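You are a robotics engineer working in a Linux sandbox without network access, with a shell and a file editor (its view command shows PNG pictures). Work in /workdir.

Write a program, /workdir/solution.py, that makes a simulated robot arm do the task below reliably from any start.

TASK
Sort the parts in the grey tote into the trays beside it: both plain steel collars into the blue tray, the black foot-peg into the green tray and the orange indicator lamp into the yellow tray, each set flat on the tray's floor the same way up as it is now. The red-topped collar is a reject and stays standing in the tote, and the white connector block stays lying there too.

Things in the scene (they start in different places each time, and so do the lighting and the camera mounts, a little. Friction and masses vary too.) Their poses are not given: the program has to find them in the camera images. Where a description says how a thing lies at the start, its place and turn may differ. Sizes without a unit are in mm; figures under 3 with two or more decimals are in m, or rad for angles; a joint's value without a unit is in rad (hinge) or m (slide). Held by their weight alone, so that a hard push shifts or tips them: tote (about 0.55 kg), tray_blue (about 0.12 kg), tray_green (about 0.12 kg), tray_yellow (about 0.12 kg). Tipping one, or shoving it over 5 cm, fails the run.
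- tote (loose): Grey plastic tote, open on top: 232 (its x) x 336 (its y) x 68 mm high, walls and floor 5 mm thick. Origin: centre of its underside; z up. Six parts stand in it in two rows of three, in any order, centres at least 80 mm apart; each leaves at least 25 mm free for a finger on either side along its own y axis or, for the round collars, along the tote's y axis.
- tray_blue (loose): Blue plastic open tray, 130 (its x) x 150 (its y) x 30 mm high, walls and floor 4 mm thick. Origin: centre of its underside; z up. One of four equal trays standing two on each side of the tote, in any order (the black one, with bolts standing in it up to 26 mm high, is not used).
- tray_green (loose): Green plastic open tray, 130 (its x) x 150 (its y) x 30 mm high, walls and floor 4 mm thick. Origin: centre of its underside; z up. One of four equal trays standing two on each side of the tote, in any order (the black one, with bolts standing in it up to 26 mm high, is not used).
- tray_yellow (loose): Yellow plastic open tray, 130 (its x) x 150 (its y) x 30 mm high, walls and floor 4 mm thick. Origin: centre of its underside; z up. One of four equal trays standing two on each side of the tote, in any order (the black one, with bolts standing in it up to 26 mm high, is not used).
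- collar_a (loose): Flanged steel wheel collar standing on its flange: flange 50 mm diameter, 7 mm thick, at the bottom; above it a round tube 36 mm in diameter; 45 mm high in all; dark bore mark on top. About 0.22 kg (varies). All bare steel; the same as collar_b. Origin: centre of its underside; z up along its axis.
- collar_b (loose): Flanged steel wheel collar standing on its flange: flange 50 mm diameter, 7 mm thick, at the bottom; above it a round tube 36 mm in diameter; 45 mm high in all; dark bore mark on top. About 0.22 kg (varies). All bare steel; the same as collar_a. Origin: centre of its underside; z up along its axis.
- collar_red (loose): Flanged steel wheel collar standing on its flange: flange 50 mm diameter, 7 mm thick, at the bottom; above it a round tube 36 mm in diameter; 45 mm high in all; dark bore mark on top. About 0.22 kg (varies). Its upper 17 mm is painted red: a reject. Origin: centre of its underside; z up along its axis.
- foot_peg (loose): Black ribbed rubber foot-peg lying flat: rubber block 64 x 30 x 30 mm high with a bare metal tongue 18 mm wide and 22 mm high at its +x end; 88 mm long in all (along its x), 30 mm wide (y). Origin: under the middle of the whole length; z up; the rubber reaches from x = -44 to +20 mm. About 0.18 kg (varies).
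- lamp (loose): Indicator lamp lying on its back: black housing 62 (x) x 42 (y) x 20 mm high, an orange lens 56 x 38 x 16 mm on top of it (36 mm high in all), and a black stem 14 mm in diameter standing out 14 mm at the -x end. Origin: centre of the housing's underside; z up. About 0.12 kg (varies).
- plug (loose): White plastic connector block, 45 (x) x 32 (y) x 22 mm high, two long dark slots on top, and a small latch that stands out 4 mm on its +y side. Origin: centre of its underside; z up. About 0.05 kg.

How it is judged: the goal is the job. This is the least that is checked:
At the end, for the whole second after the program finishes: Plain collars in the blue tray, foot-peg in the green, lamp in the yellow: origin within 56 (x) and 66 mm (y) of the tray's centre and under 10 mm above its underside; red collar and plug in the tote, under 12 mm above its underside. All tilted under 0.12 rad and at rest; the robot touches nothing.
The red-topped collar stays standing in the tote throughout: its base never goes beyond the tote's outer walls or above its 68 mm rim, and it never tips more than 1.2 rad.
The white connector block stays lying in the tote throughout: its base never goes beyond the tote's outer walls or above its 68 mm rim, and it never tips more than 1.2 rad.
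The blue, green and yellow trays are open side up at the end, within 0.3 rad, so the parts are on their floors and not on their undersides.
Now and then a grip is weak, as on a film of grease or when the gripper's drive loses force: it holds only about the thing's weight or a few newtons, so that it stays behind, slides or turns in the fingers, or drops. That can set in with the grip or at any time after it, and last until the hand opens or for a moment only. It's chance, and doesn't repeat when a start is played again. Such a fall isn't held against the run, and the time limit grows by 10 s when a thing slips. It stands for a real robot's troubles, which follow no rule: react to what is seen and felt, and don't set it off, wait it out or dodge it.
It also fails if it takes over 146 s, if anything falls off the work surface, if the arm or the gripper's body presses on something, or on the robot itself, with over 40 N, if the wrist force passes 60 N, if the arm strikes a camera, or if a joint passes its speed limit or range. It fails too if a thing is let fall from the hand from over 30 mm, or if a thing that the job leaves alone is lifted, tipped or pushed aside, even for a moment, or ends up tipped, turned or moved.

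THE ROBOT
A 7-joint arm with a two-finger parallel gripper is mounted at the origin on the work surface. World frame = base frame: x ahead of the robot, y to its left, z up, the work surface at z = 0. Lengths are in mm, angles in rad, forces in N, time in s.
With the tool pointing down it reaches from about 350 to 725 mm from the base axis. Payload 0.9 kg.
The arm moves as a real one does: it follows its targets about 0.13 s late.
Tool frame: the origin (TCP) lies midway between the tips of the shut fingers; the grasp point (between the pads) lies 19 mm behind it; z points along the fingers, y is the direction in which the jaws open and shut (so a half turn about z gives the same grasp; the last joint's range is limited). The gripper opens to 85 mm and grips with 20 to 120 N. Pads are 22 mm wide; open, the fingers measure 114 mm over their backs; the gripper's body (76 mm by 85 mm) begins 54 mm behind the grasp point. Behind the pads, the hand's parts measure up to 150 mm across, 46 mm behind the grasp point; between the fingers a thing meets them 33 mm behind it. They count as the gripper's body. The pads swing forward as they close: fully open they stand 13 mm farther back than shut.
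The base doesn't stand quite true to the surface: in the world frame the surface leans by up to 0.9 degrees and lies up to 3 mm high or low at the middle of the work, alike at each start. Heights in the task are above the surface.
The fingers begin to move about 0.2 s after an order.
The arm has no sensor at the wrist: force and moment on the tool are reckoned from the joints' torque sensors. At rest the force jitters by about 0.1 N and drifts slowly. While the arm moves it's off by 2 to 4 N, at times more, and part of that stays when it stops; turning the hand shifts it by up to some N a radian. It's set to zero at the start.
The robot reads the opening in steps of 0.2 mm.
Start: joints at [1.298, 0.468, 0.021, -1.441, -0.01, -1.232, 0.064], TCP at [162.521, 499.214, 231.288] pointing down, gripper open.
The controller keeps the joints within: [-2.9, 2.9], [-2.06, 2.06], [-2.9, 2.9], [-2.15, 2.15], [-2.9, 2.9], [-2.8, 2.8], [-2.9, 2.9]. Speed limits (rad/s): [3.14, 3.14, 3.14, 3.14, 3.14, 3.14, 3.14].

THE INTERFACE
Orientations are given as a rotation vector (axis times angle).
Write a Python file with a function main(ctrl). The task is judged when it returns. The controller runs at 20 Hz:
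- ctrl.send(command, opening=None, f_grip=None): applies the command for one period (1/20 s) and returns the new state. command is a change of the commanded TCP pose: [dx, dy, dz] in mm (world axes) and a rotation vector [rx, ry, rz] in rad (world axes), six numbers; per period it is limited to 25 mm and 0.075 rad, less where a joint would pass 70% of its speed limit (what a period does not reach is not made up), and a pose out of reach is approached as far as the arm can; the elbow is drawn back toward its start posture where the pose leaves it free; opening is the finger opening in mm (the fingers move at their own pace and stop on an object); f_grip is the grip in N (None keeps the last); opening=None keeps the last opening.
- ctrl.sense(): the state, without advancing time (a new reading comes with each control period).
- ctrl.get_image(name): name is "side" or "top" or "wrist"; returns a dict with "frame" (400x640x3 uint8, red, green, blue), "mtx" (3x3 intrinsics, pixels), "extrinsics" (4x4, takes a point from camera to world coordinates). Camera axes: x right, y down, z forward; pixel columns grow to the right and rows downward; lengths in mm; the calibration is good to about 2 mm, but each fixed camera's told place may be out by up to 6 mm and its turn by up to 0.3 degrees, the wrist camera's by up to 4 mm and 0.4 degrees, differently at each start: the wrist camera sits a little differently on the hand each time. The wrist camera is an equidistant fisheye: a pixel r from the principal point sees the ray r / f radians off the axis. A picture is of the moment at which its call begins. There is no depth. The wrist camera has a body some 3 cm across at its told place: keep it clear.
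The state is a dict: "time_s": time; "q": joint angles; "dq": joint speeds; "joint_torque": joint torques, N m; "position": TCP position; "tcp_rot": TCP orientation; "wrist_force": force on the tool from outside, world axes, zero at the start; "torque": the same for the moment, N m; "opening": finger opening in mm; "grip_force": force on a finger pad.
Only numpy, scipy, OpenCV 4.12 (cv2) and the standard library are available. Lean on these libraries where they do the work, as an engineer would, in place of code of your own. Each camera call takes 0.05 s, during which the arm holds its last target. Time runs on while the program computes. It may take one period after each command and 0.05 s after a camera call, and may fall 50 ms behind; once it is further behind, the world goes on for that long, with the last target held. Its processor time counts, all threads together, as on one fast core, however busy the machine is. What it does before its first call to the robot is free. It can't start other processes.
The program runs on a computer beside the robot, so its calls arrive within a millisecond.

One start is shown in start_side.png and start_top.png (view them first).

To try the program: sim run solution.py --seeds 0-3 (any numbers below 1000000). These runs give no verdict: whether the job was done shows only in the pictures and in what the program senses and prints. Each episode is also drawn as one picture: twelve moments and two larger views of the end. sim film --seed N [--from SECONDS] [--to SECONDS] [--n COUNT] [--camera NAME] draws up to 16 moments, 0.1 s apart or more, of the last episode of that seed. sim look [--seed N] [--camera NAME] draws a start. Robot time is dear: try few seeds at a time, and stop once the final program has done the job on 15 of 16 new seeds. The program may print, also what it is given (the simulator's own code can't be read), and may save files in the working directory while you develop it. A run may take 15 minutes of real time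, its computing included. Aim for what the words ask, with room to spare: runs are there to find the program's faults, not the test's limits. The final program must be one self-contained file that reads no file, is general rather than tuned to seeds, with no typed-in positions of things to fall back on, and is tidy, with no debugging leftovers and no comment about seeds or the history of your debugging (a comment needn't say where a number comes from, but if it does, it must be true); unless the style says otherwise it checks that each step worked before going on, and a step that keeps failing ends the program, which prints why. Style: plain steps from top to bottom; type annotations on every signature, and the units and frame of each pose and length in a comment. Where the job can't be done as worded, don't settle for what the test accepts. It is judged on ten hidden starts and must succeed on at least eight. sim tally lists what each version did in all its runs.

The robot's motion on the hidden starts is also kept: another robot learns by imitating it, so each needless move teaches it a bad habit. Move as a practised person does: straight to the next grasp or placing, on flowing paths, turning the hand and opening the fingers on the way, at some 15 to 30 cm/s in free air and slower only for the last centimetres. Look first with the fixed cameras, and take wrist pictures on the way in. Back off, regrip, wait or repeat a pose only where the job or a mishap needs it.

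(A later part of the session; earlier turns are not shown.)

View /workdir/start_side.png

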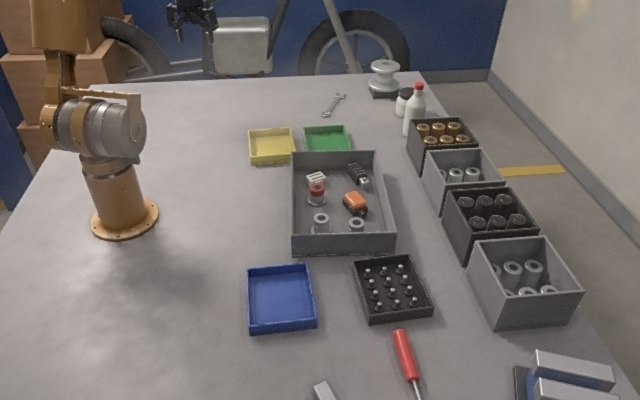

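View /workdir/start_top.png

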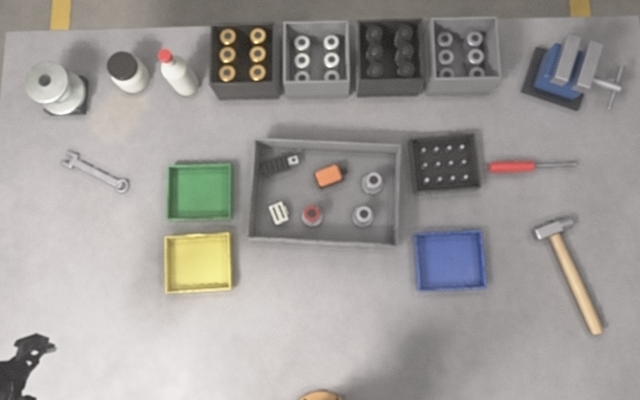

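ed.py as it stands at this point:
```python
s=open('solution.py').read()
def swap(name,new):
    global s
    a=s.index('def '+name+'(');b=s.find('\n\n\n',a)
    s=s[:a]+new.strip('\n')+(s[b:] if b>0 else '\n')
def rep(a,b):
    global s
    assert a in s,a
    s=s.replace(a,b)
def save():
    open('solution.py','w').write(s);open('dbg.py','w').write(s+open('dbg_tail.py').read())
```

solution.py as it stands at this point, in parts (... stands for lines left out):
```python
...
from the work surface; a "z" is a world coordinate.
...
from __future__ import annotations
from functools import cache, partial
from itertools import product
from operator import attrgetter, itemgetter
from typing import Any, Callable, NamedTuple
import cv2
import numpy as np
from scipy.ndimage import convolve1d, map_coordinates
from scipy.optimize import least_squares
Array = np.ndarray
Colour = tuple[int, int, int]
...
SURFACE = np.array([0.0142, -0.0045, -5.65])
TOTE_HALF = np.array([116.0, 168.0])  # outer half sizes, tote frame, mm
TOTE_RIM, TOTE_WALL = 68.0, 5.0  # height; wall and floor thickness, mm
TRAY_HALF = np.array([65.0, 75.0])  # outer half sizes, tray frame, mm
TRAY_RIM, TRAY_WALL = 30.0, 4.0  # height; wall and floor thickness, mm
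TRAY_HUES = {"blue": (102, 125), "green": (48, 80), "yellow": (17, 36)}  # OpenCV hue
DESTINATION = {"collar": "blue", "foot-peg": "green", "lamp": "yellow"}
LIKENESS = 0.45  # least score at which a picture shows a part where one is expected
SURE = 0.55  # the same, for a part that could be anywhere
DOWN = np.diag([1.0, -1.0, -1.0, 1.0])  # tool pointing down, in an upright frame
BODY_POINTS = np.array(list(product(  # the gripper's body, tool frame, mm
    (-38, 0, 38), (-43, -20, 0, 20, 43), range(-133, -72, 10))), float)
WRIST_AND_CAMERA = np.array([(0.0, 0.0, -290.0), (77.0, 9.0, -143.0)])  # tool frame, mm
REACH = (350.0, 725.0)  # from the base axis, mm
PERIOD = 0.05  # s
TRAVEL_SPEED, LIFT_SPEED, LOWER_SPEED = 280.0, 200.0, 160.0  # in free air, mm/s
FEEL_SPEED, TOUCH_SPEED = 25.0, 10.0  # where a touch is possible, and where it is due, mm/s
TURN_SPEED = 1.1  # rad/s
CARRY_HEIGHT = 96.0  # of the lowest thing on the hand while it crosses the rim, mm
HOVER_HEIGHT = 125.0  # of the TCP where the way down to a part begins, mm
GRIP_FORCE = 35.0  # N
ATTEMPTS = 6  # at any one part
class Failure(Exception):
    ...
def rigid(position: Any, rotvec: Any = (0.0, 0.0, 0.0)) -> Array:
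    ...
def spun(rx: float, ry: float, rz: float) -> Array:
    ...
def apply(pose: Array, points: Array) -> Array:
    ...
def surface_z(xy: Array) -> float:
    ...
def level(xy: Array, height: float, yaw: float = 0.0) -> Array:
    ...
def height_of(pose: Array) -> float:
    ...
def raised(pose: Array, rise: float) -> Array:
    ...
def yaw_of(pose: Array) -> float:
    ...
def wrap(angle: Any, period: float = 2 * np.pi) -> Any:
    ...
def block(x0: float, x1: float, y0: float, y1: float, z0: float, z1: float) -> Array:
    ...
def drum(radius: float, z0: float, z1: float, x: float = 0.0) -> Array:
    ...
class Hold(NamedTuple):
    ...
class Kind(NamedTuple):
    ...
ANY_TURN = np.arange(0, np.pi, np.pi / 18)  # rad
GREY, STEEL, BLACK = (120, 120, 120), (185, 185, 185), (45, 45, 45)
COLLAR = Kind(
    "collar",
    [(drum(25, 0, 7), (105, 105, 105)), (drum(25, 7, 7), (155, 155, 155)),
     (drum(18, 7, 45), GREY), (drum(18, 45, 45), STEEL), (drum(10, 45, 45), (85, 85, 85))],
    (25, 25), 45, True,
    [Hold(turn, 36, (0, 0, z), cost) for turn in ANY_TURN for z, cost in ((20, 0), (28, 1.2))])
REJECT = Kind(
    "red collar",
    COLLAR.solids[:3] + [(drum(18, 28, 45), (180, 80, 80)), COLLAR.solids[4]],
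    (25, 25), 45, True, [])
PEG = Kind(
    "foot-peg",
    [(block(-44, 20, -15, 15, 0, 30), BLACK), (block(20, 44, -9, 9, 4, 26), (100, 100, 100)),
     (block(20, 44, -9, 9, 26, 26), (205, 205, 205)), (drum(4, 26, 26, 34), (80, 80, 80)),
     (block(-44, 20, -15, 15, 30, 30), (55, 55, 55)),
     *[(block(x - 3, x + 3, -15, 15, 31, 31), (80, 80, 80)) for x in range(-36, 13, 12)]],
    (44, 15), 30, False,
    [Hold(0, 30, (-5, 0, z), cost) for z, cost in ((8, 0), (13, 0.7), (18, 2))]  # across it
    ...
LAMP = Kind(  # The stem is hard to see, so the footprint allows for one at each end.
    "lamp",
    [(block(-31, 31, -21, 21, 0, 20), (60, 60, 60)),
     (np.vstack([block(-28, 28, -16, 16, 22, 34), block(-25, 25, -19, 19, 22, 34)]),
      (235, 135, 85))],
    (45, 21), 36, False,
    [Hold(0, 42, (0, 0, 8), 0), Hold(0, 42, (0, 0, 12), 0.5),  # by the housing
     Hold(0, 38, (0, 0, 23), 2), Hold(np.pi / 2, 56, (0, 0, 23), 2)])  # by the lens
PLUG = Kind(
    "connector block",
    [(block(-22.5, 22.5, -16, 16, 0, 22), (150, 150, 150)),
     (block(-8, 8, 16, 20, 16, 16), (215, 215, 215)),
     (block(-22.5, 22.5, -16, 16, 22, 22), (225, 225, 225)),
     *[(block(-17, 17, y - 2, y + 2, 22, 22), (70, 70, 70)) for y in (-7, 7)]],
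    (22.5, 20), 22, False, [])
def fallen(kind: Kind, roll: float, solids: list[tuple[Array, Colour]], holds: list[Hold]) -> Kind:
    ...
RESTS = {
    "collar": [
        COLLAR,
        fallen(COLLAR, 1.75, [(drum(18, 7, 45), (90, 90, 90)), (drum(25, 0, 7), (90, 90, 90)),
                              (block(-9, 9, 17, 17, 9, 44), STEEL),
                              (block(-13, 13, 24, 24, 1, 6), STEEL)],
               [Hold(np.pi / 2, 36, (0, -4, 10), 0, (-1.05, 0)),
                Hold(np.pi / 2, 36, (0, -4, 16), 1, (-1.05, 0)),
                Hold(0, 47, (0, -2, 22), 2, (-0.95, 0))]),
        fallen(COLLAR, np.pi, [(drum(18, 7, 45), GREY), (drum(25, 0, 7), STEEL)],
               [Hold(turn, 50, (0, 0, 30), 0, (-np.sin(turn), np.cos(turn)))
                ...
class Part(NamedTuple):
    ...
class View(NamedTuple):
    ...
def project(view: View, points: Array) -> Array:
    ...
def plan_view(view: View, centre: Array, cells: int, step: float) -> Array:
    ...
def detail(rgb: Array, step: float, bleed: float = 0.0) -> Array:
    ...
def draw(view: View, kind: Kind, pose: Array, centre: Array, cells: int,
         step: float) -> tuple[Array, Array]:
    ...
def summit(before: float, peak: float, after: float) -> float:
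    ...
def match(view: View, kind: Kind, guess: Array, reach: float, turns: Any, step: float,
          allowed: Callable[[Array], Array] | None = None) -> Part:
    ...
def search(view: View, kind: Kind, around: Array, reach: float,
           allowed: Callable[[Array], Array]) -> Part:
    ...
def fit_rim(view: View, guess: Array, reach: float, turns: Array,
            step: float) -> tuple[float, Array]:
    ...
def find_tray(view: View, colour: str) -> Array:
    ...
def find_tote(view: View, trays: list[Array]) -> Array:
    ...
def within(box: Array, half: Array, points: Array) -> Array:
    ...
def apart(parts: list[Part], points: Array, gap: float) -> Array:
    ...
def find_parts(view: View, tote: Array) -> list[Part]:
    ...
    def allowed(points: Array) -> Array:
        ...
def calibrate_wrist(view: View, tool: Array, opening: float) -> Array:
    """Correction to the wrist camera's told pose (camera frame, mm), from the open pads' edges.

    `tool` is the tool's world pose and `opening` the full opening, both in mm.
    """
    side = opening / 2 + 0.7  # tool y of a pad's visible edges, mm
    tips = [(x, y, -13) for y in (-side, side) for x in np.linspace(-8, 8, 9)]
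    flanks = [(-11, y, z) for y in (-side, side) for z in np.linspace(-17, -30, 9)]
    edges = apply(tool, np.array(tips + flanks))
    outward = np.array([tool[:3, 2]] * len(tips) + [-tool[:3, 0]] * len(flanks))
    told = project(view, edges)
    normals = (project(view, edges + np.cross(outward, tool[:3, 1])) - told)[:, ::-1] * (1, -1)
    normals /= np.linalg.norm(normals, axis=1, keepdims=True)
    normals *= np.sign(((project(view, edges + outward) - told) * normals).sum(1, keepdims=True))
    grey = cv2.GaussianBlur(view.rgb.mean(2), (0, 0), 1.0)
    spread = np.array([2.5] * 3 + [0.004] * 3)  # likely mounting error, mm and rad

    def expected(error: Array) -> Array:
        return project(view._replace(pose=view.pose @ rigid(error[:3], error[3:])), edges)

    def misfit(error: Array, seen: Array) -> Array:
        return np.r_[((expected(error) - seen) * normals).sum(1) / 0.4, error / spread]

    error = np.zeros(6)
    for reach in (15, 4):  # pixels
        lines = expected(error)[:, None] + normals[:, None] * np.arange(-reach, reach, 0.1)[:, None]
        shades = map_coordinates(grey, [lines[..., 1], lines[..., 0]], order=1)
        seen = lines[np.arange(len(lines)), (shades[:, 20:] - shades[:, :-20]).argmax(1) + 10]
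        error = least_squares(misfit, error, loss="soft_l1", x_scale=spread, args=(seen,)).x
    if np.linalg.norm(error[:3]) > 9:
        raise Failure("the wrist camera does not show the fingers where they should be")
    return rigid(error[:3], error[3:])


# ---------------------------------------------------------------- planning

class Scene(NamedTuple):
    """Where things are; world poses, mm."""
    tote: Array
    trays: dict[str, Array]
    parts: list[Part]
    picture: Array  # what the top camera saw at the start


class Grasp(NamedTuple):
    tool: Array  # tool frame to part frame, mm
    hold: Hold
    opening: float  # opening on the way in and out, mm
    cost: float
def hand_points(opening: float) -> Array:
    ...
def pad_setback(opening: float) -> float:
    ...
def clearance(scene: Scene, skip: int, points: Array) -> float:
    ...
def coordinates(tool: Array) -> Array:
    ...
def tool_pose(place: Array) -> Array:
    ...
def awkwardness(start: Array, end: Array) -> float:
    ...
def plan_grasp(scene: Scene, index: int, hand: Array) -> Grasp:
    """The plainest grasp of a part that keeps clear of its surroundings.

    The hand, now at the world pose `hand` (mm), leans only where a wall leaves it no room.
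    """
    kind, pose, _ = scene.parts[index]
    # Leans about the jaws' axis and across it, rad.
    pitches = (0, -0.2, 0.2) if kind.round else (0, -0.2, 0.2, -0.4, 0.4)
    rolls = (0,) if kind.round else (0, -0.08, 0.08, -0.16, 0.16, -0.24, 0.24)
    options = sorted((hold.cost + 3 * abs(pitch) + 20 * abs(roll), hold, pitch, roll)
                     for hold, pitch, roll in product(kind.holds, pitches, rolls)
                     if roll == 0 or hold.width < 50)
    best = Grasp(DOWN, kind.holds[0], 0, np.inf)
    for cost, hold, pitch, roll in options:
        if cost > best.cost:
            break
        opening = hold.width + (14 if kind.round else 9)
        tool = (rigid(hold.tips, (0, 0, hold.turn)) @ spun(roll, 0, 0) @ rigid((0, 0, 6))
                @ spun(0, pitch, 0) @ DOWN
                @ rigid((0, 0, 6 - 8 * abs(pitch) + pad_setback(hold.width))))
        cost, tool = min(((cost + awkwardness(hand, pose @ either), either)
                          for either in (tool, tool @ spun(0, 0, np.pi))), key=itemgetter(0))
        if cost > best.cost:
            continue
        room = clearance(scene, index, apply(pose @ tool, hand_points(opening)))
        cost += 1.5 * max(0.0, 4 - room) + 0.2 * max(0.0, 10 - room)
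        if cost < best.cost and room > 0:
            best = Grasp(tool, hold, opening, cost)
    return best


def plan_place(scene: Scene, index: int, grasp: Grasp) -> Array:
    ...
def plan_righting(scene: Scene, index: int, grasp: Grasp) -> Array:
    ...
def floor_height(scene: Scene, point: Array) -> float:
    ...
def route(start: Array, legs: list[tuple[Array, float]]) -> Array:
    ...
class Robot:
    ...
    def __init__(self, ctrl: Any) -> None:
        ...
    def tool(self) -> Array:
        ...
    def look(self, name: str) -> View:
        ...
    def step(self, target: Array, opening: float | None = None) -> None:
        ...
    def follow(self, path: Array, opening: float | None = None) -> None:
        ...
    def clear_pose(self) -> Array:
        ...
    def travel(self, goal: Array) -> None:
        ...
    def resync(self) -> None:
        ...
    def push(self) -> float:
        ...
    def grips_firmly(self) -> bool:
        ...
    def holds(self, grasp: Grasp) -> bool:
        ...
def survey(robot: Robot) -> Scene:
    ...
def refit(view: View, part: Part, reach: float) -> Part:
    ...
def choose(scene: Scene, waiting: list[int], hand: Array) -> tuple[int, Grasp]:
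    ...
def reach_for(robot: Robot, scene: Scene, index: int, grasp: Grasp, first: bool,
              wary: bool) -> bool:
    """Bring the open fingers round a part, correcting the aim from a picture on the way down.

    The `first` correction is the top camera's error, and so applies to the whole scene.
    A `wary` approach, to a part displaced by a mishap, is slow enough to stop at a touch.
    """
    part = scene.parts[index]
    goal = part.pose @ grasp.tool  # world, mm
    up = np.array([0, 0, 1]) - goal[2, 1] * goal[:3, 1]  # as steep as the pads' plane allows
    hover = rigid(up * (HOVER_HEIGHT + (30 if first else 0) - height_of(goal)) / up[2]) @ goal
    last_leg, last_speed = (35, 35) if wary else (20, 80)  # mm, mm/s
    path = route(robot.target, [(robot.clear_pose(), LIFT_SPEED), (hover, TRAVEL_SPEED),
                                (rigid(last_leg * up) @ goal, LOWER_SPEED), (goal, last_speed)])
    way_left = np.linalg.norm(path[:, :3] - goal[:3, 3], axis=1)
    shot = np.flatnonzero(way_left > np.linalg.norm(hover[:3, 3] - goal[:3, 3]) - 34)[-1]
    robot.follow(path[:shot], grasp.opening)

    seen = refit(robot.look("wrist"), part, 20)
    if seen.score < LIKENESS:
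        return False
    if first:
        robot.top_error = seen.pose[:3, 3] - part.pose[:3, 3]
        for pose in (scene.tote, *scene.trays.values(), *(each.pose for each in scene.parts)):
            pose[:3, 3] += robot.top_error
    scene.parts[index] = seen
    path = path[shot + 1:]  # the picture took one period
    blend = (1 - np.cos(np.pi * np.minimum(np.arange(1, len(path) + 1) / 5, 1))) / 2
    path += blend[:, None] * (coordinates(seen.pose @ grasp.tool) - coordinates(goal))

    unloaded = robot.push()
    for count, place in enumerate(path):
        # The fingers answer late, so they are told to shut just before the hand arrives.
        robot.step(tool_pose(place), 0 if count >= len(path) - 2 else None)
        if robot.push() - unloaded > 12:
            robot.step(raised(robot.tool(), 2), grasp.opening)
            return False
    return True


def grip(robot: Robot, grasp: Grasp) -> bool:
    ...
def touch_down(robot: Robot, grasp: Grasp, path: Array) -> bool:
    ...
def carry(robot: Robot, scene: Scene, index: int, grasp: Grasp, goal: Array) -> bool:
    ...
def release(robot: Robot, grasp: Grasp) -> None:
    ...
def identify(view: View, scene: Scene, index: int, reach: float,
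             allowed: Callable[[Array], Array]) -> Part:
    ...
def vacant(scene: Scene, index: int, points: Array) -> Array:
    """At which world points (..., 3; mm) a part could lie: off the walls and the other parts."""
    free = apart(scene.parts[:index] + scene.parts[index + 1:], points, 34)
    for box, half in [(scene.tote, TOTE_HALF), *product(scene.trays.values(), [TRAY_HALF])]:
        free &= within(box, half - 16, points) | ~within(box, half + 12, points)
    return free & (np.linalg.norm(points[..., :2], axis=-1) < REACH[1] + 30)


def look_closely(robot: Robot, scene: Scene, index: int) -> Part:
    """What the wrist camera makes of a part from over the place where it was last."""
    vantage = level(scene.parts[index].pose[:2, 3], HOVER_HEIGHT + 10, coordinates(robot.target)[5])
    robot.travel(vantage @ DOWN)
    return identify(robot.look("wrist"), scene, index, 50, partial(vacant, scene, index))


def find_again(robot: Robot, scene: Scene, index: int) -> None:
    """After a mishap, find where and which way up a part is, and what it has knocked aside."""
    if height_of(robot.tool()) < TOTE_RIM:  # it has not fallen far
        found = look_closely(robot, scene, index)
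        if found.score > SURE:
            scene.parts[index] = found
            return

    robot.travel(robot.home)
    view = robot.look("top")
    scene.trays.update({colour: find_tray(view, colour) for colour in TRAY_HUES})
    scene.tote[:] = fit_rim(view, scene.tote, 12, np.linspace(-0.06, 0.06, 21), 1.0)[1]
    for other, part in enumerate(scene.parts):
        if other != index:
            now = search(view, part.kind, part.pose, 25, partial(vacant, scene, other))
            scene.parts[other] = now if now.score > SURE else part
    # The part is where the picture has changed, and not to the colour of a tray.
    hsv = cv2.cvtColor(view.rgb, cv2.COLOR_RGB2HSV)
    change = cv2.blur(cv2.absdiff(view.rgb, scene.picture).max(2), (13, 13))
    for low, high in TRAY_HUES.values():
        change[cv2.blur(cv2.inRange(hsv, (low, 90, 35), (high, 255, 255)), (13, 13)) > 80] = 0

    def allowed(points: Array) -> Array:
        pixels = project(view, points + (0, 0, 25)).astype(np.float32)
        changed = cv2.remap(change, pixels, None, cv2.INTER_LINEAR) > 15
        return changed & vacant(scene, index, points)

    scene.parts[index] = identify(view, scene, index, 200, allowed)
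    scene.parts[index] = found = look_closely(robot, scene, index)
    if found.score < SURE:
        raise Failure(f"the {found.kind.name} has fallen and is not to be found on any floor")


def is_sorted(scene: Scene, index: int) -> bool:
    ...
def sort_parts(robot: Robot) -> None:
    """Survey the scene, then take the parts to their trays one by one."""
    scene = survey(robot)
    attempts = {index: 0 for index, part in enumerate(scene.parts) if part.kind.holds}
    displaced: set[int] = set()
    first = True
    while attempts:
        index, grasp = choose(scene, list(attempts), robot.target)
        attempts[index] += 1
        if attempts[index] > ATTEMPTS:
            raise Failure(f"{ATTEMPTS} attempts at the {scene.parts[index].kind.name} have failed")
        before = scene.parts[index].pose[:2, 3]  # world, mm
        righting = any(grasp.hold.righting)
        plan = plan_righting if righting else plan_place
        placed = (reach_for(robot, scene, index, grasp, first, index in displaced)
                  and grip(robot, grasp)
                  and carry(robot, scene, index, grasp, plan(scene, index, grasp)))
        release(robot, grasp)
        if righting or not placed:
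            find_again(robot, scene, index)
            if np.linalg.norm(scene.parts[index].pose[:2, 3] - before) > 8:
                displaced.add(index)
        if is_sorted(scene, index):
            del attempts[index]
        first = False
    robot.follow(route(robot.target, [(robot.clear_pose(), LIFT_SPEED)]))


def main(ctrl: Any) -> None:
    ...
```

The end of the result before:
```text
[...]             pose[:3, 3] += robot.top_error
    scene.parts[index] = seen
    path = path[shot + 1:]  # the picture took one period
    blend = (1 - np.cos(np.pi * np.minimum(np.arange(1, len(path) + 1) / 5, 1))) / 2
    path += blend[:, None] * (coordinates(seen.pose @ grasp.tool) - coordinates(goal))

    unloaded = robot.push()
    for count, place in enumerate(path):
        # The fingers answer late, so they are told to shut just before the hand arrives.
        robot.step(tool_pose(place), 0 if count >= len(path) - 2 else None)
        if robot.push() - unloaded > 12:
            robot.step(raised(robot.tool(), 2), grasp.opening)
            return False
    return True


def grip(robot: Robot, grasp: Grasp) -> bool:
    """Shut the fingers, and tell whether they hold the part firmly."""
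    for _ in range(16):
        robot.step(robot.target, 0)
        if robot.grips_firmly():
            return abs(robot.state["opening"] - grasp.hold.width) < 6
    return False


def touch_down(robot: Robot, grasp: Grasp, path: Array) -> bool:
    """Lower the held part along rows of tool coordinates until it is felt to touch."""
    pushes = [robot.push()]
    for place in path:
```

```bash
cd /workdir; python3 - <<'E'
from ed import *
swap('look_closely','''
def look_closely(robot: Robot, scene: Scene, index: int, reach: float) -> Part:
    """Find a part within reach (mm) of where it was last, with the wrist camera over that place."""
    above = level(scene.parts[index].pose[:2, 3], HOVER_HEIGHT, coordinates(robot.target)[5])
    robot.travel(above @ rigid((-40, 0, 0)) @ DOWN)
    return identify(robot.look("wrist"), scene, index, reach, partial(vacant, scene, index))
''')
rep("        found = look_closely(robot, scene, index)","        found = look_closely(robot, scene, index, 50)");rep("found = look_closely(robot, scene, index)","found = look_closely(robot, scene, index, 22)")
rep("room > 0:","room > -2:  # as a last resort, a knuckle may brush the rim")
rep("        placed = (reach_for(robot, scene, index, grasp, first, index in displaced)","        wary = index in displaced or grasp.room < 2\n        placed = (reach_for(robot, scene, index, grasp, first, wary)")
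rep("    opening: float  # opening on the way in and out, mm\n","    opening: float  # on the way in and out, mm\n    room: float  # between the open hand and the nearest other thing, mm\n")
rep("kind.holds[0], 0, np.inf","kind.holds[0], 0, 0, np.inf");rep("hold, opening, cost)","hold, opening, room, cost)")
rep("A `wary` approach, to a part displaced by a mishap, is slow enough to stop at a touch.","A `wary` approach ends slowly enough to stop at a touch.")
save()
E
F='grip True|carry True|drawn|match.* 0\.[4-9][0-9] d\[ ?-?[01]\.. +-?[01]\.|choose.*cost[0-3]\.'
(cat dbg.py; echo "SALT=1;DUR=1"; cat inj.py) > drop.py; sim run drop.py --seeds 24-27 | grep -v -E "$F"; (cat dbg.py; echo "SALT=2;DUR=4"; cat inj.py) > drop.py; sim run drop.py --seeds 28-32 | grep -v -E "$F"
```

```text
seed 24: ran (30.87 s, 0.72 s of it while the program computed)
  peaks (forces smoothed over 0.04 s; joint_speed as a share of its limit): {'wrist_N': 23.82, 'joint_speed': 0.4}
  printed:
    3.27 match collar 0.85 d[ 5.5 -6.9] 0.00 cpu0.00
    INJECT 21
    6.87 match collar 0.29 d[6.2 3.2] 0.00 cpu0.00
    Feeling for the floor with the collar.
    8.32 carry False d[ 0.2  0.4 16.6] 34.0 [-4.8  6.5 22.9] 
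    9.72 identify W rest0 0.87 [ 406.4 -301.7] 0.00 
    9.72 find_again collar 0.87 [ 406.4 -301.7    5.5] up[ 0. -0.  1.] 
    21.87 choose lamp w38 cost4.6 z23 axis[-11.4   0. ] room4.9 cpu0.03
    24.12 match lamp 0.87 d[-0.6 -2.3] -0.00 cpu0.02
    All four parts are in their trays.
    key 290949
seed 25: ran (34.38 s, 1.23 s of it while the program computed)
  peaks (forces smoothed over 0.04 s; joint_speed as a share of its limit): {'wrist_N': 21.92, 'joint_speed': 0.31}
  printed:
    3.03 match collar 0.88 d[5.9 1.1] 0.00 cpu0.00
    6.38 match collar 0.35 d[ 0.6 -0.3] 0.00 cpu0.00
    12.43 match collar 0.32 d[ 0.2 -0.9] 0.00 cpu0.00
    INJECT 21
    18.78 match foot-peg 0.20 d[ 6.4 -1.4] 0.00 cpu0.01
    Feeling for the floor with the foot-peg.
    20.38 carry False d[ 0.2  1.3 13.2] 28.7 [-4.4  0.7 17.9] 
    21.83 identify W rest0 0.82 [467.1 347.5] -2.84 
    21.83 find_again foot-peg 0.82 [467.1 347.5   3.4] up[ 0. -0.  1.] 
    21.83 choose lamp w38 cost4.4 z23 axis[-11.4   0. ] room5.8 cpu0.02
    The grip on the lamp has gone weak: putting it back.
    25.36 carry False d[ 33.2 369.4   0.2] 37.9 [-0.8  0.9  2. ] 
    26.81 identify W rest0 0.90 [674.3 144.8] 0.05 
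    26.81 find_again lamp 0.90 [674.3 144.8   8.3] up[ 0. -0.  1.] 
    26.81 choose lamp w38 cost4.1 z23 axis[11.4  0. ] room5.5 cpu0.02
    All four parts are in their trays.
    key 276292
seed 26: ran (31.62 s, 0.92 s of it while the program computed)
  peaks (forces smoothed over 0.04 s; joint_speed as a share of its limit): {'wrist_N': 27.87, 'joint_speed': 0.29}
  printed:
    3.09 match collar 0.87 d[ 7.8 -1.5] 0.00 cpu0.01
    13.49 match collar 0.57 d[2.5 1.1] 0.00 cpu0.00
    INJECT 29
    19.49 match foot-peg 0.22 d[ 7.8 11.6] 0.00 cpu0.01
    Feeling for the floor with the foot-peg.
    21.04 carry False d[ 0.9  0.  13.4] 28.8 [0.3 1.  2.2] 
    22.49 identify W rest0 0.83 [ 518.4 -288.7] 2.85 
    22.49 find_again foot-peg 0.83 [ 518.4 -288.7    7. ] up[ 0. -0.  1.] 
    24.57 match lamp 0.89 d[-0.6  2.3] 0.03 cpu0.04
    All four parts are in their trays.
    key 305245
seed 27: ran (30.83 s, 1.83 s of it while the program computed)
  peaks (forces smoothed over 0.04 s; joint_speed as a share of its limit): {'wrist_N': 21.39, 'joint_speed': 0.33}
  printed:
    2.73 match collar 0.89 d[-3.7  3.1] 0.00 cpu0.01
    INJECT 25
    12.18 match collar 0.32 d[7.6 3.6] 0.00 cpu0.01
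    Feeling for the floor with the collar.
    13.68 carry False d[ 0.3  0.2 16.4] 34.0 [-4.2  2.2 13.2] 
    15.08 identify W rest0 0.84 [ 567.7 -277.6] 0.00 
    15.08 find_again collar 0.84 [ 567.7 -277.6    7.7] up[ 0. -0.  1.] 
    21.12 choose foot-peg w30 cost4.2 z9 axis[11.4  4.5] room4.0 cpu0.02
    23.12 match foot-peg 0.38 d[-2.5 -0.1] 0.07 cpu0.03
    25.87 identify T rest3 0.34 [447.4 165. ] -1.55 
    29.11 identify W rest3 0.41 [438.2 161.5] -1.57 
    Stopped: the foot-peg has fallen and is not to be found on any floor.
    key 279684
4 run
seed 28: ran (53.4 s, 2.3 s of it while the program computed)
  peaks (forces smoothed over 0.04 s; joint_speed as a share of its limit): {'wrist_N': 26.45, 'joint_speed': 0.53}
  printed:
    3.12 match collar 0.87 d[ 3.1 -5.1] 0.00 cpu0.00
    INJECT 27
    The foot-peg has slipped out of the fingers.
    18.77 carry False d[ 5.  24.5 94.3] 18.3 [-0.5 -0.6  0.8] 
    22.93 identify T rest1 0.63 [ 576.8 -183.2] 0.09 
    27.69 identify W rest3 0.65 [ 576.9 -180.9] 0.07 
    27.69 find_again foot-peg 0.65 [ 576.9 -180.9    7.4] up[ 0. -0.  1.] 
    27.69 choose lamp w38 cost4.4 z23 axis[11.4  0. ] room4.8 cpu0.06
    34.16 choose foot-peg w30 cost13.6 z19 axis[ 0.  13.6] room-0.4 cpu0.02
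    36.86 match foot-peg 0.64 d[-2.  -0.5] 0.01 cpu0.02
    40.26 match foot-peg 0.40 d[ 3.1 -2.5] 0.00 cpu0.01
    Feeling for the floor with the foot-peg.
    45.21 identify W rest0 0.81 [389.3 -10.1] -0.09 
    45.21 find_again foot-peg 0.81 [389.3 -10.1  -0.1] up[ 0. -0.  1.] 
    All four parts are in their trays.
    key 300440
seed 29: ran (90.11 s, 3.36 s of it while the program computed)
  peaks (forces smoothed over 0.04 s; joint_speed as a share of its limit): {'wrist_N': 22.72, 'joint_speed': 0.7}
  printed:
    3.41 match collar 0.87 d[ 2.4 -0.3] 0.00 cpu0.01
    INJECT 17
    The foot-peg has slipped out of the fingers.
    18.51 carry False d[ -15.3 -245.3   94.8] 18.3 [-3.  -6.3 -0.2] 
    22.01 identify T rest3 0.70 [ 503.9 -111.2] -2.00 
    26.29 identify W rest3 0.83 [ 501.5 -110.5] -2.01 
    26.29 find_again foot-peg 0.83 [ 501.5 -110.5    7. ] up[ 0. -0.  1.] 
    27.56 match lamp 0.88 d[-1.9  2. ] 0.00 cpu0.04
    32.21 choose foot-peg w30 cost7.3 z23 axis[-22.3 -12.5] room4.3 cpu0.02
    37.76 match foot-peg 0.45 d[  2.9 -10.1] 0.00 cpu0.01
    Feeling for the floor with the foot-peg.
    39.61 carry False d[0.3 0.5 7. ] 28.5 [-1.4 -5.  21.2] 
    42.91 identify W rest3 0.82 [324.8 -77.8] 3.09 
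    42.91 find_again foot-peg 0.82 [324.8 -77.8  -0.7] up[ 0. -0.  1.] 
    44.03 match foot-peg 0.79 d[ 2.3 -0.6] 0.00 cpu0.04
    49.68 match foot-peg 0.59 d[-3.  4.] 0.00 cpu0.00
    Feeling for the floor with the foot-peg.
    51.78 carry False d[ 0.6 -1.4 -1. ] 28.7 [-9.1  6.4 15.5] 
    59.73 identify W rest3 0.81 [331.9  41.7] -0.01 
    59.73 find_again foot-peg 0.81 [331.9  41.7  -1.1] up[ 0. -0.  1.] 
    63.27 match foot-peg 0.59 d[-4.   0.3] -0.00 cpu0.02
    66.67 match foot-peg 0.41 d[7.6 0.3] 0.00 cpu0.01
    Feeling for the floor with the foot-peg.
    68.77 carry False d[ 0.4 -1.5 -1. ] 28.7 [ 3.2  1.3 17.6] 
    71.82 identify W rest3 0.80 [ 329.8 -157.7] -0.01 
    71.82 find_again foot-peg 0.80 [ 329.8 -157.7   -0.3] up[ 0. -0.  1.] 
    72.7 match foot-peg 0.69 d[-4.2 -0.3] 0.00 cpu0.02
    76.15 match foot-peg 0.44 d[ 5.  -1.1] 0.00 cpu0.01
    Feeling for the floor with the foot-peg.
    78.25 carry False d[ 0.5 -1.5 -1.1] 28.7 [ 1.4 -1.3 13.2] 
    81.3 identify W rest0 0.83 [ 328.2 -157.4] -0.02 
    81.3 find_again foot-peg 0.83 [ 328.2 -157.4   -0.3] up[ 0. -0.  1.] 
    All four parts are in their trays.
    key 305051
seed 30: ran (32.0 s, 0.7 s of it while the program computed)
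  peaks (forces smoothed over 0.04 s; joint_speed as a share of its limit): {'wrist_N': 24.16, 'joint_speed': 0.34}
  printed:
    3.16 match collar 0.92 d[6.1 1.8] 0.00 cpu0.01
    The grip on the collar has gone weak: putting it back.
    16.96 carry False d[-31.4 307.2   0.8] 35.8 [ 0.3  1.1 -0.2] 
    18.41 identify W rest0 0.91 [514.3 -38.5] 0.00 
    18.41 find_again collar 0.91 [514.3 -38.5   6.8] up[ 0. -0.  1.] 
    23.45 choose foot-peg w30 cost6.2 z9 axis[-11.4  -8.9] room3.9 cpu0.04
    All four parts are in their trays.
    key 282654
seed 31: ran (51.24 s, 1.24 s of it while the program computed)
  peaks (forces smoothed over 0.04 s; joint_speed as a share of its limit): {'wrist_N': 25.14, 'joint_speed': 0.66}
  printed:
    3.08 match foot-peg 0.81 d[-7.4 -0. ] -0.01 cpu0.03
    INJECT 15
    The collar has slipped out of the fingers.
    17.48 carry False d[ 91.9 136.5  93.7] 24.0 [-0.9 -1.1 -0.8] 
    21.48 identify T rest1 0.57 [ 536.7 -156.6] 2.03 
    25.5 identify W rest1 0.60 [ 539.4 -157.6] 2.10 
    25.5 find_again collar 0.60 [ 539.4 -157.6    7.7] up[ 0. -0.  1.] 
    38.38 match collar 0.53 d[  0. -12.] 0.00 cpu0.01
    Feeling for the floor with the collar.
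    40.48 carry False d[0.7 0.9 0.6] 45.0 [-2.9 -6.  13. ] 
    43.53 identify W rest0 0.92 [ 352.6 -118. ] 0.00 
    43.53 find_again collar 0.92 [ 352.6 -118.    -0.1] up[ 0. -0.  1.] 
    All four parts are in their trays.
    key 280516
seed 32: ran (41.71 s, 1.26 s of it while the program computed)
  peaks (forces smoothed over 0.04 s; joint_speed as a share of its limit): {'wrist_N': 20.51, 'joint_speed': 0.39}
  printed:
    3.32 match collar 0.84 d[ 1.6 -8.8] 0.00 cpu0.01
    INJECT 20
    The collar has slipped out of the fingers.
    18.52 carry False d[114.8 266.5  94.3] 24.0 [-0.9  1.9  0.2] 
    22.47 identify T rest0 0.85 [614.8 -74.8] 0.00 
    26.38 identify W rest0 0.91 [613.6 -74.7] 0.00 
    26.38 find_again collar 0.91 [613.6 -74.7   8.4] up[ 0. -0.  1.] 
    32.51 choose lamp w56 cost4.0 z20 axis[ 0.  11.4] room9.7 cpu0.03
    All four parts are in their trays.
    key 294638
5 run
```

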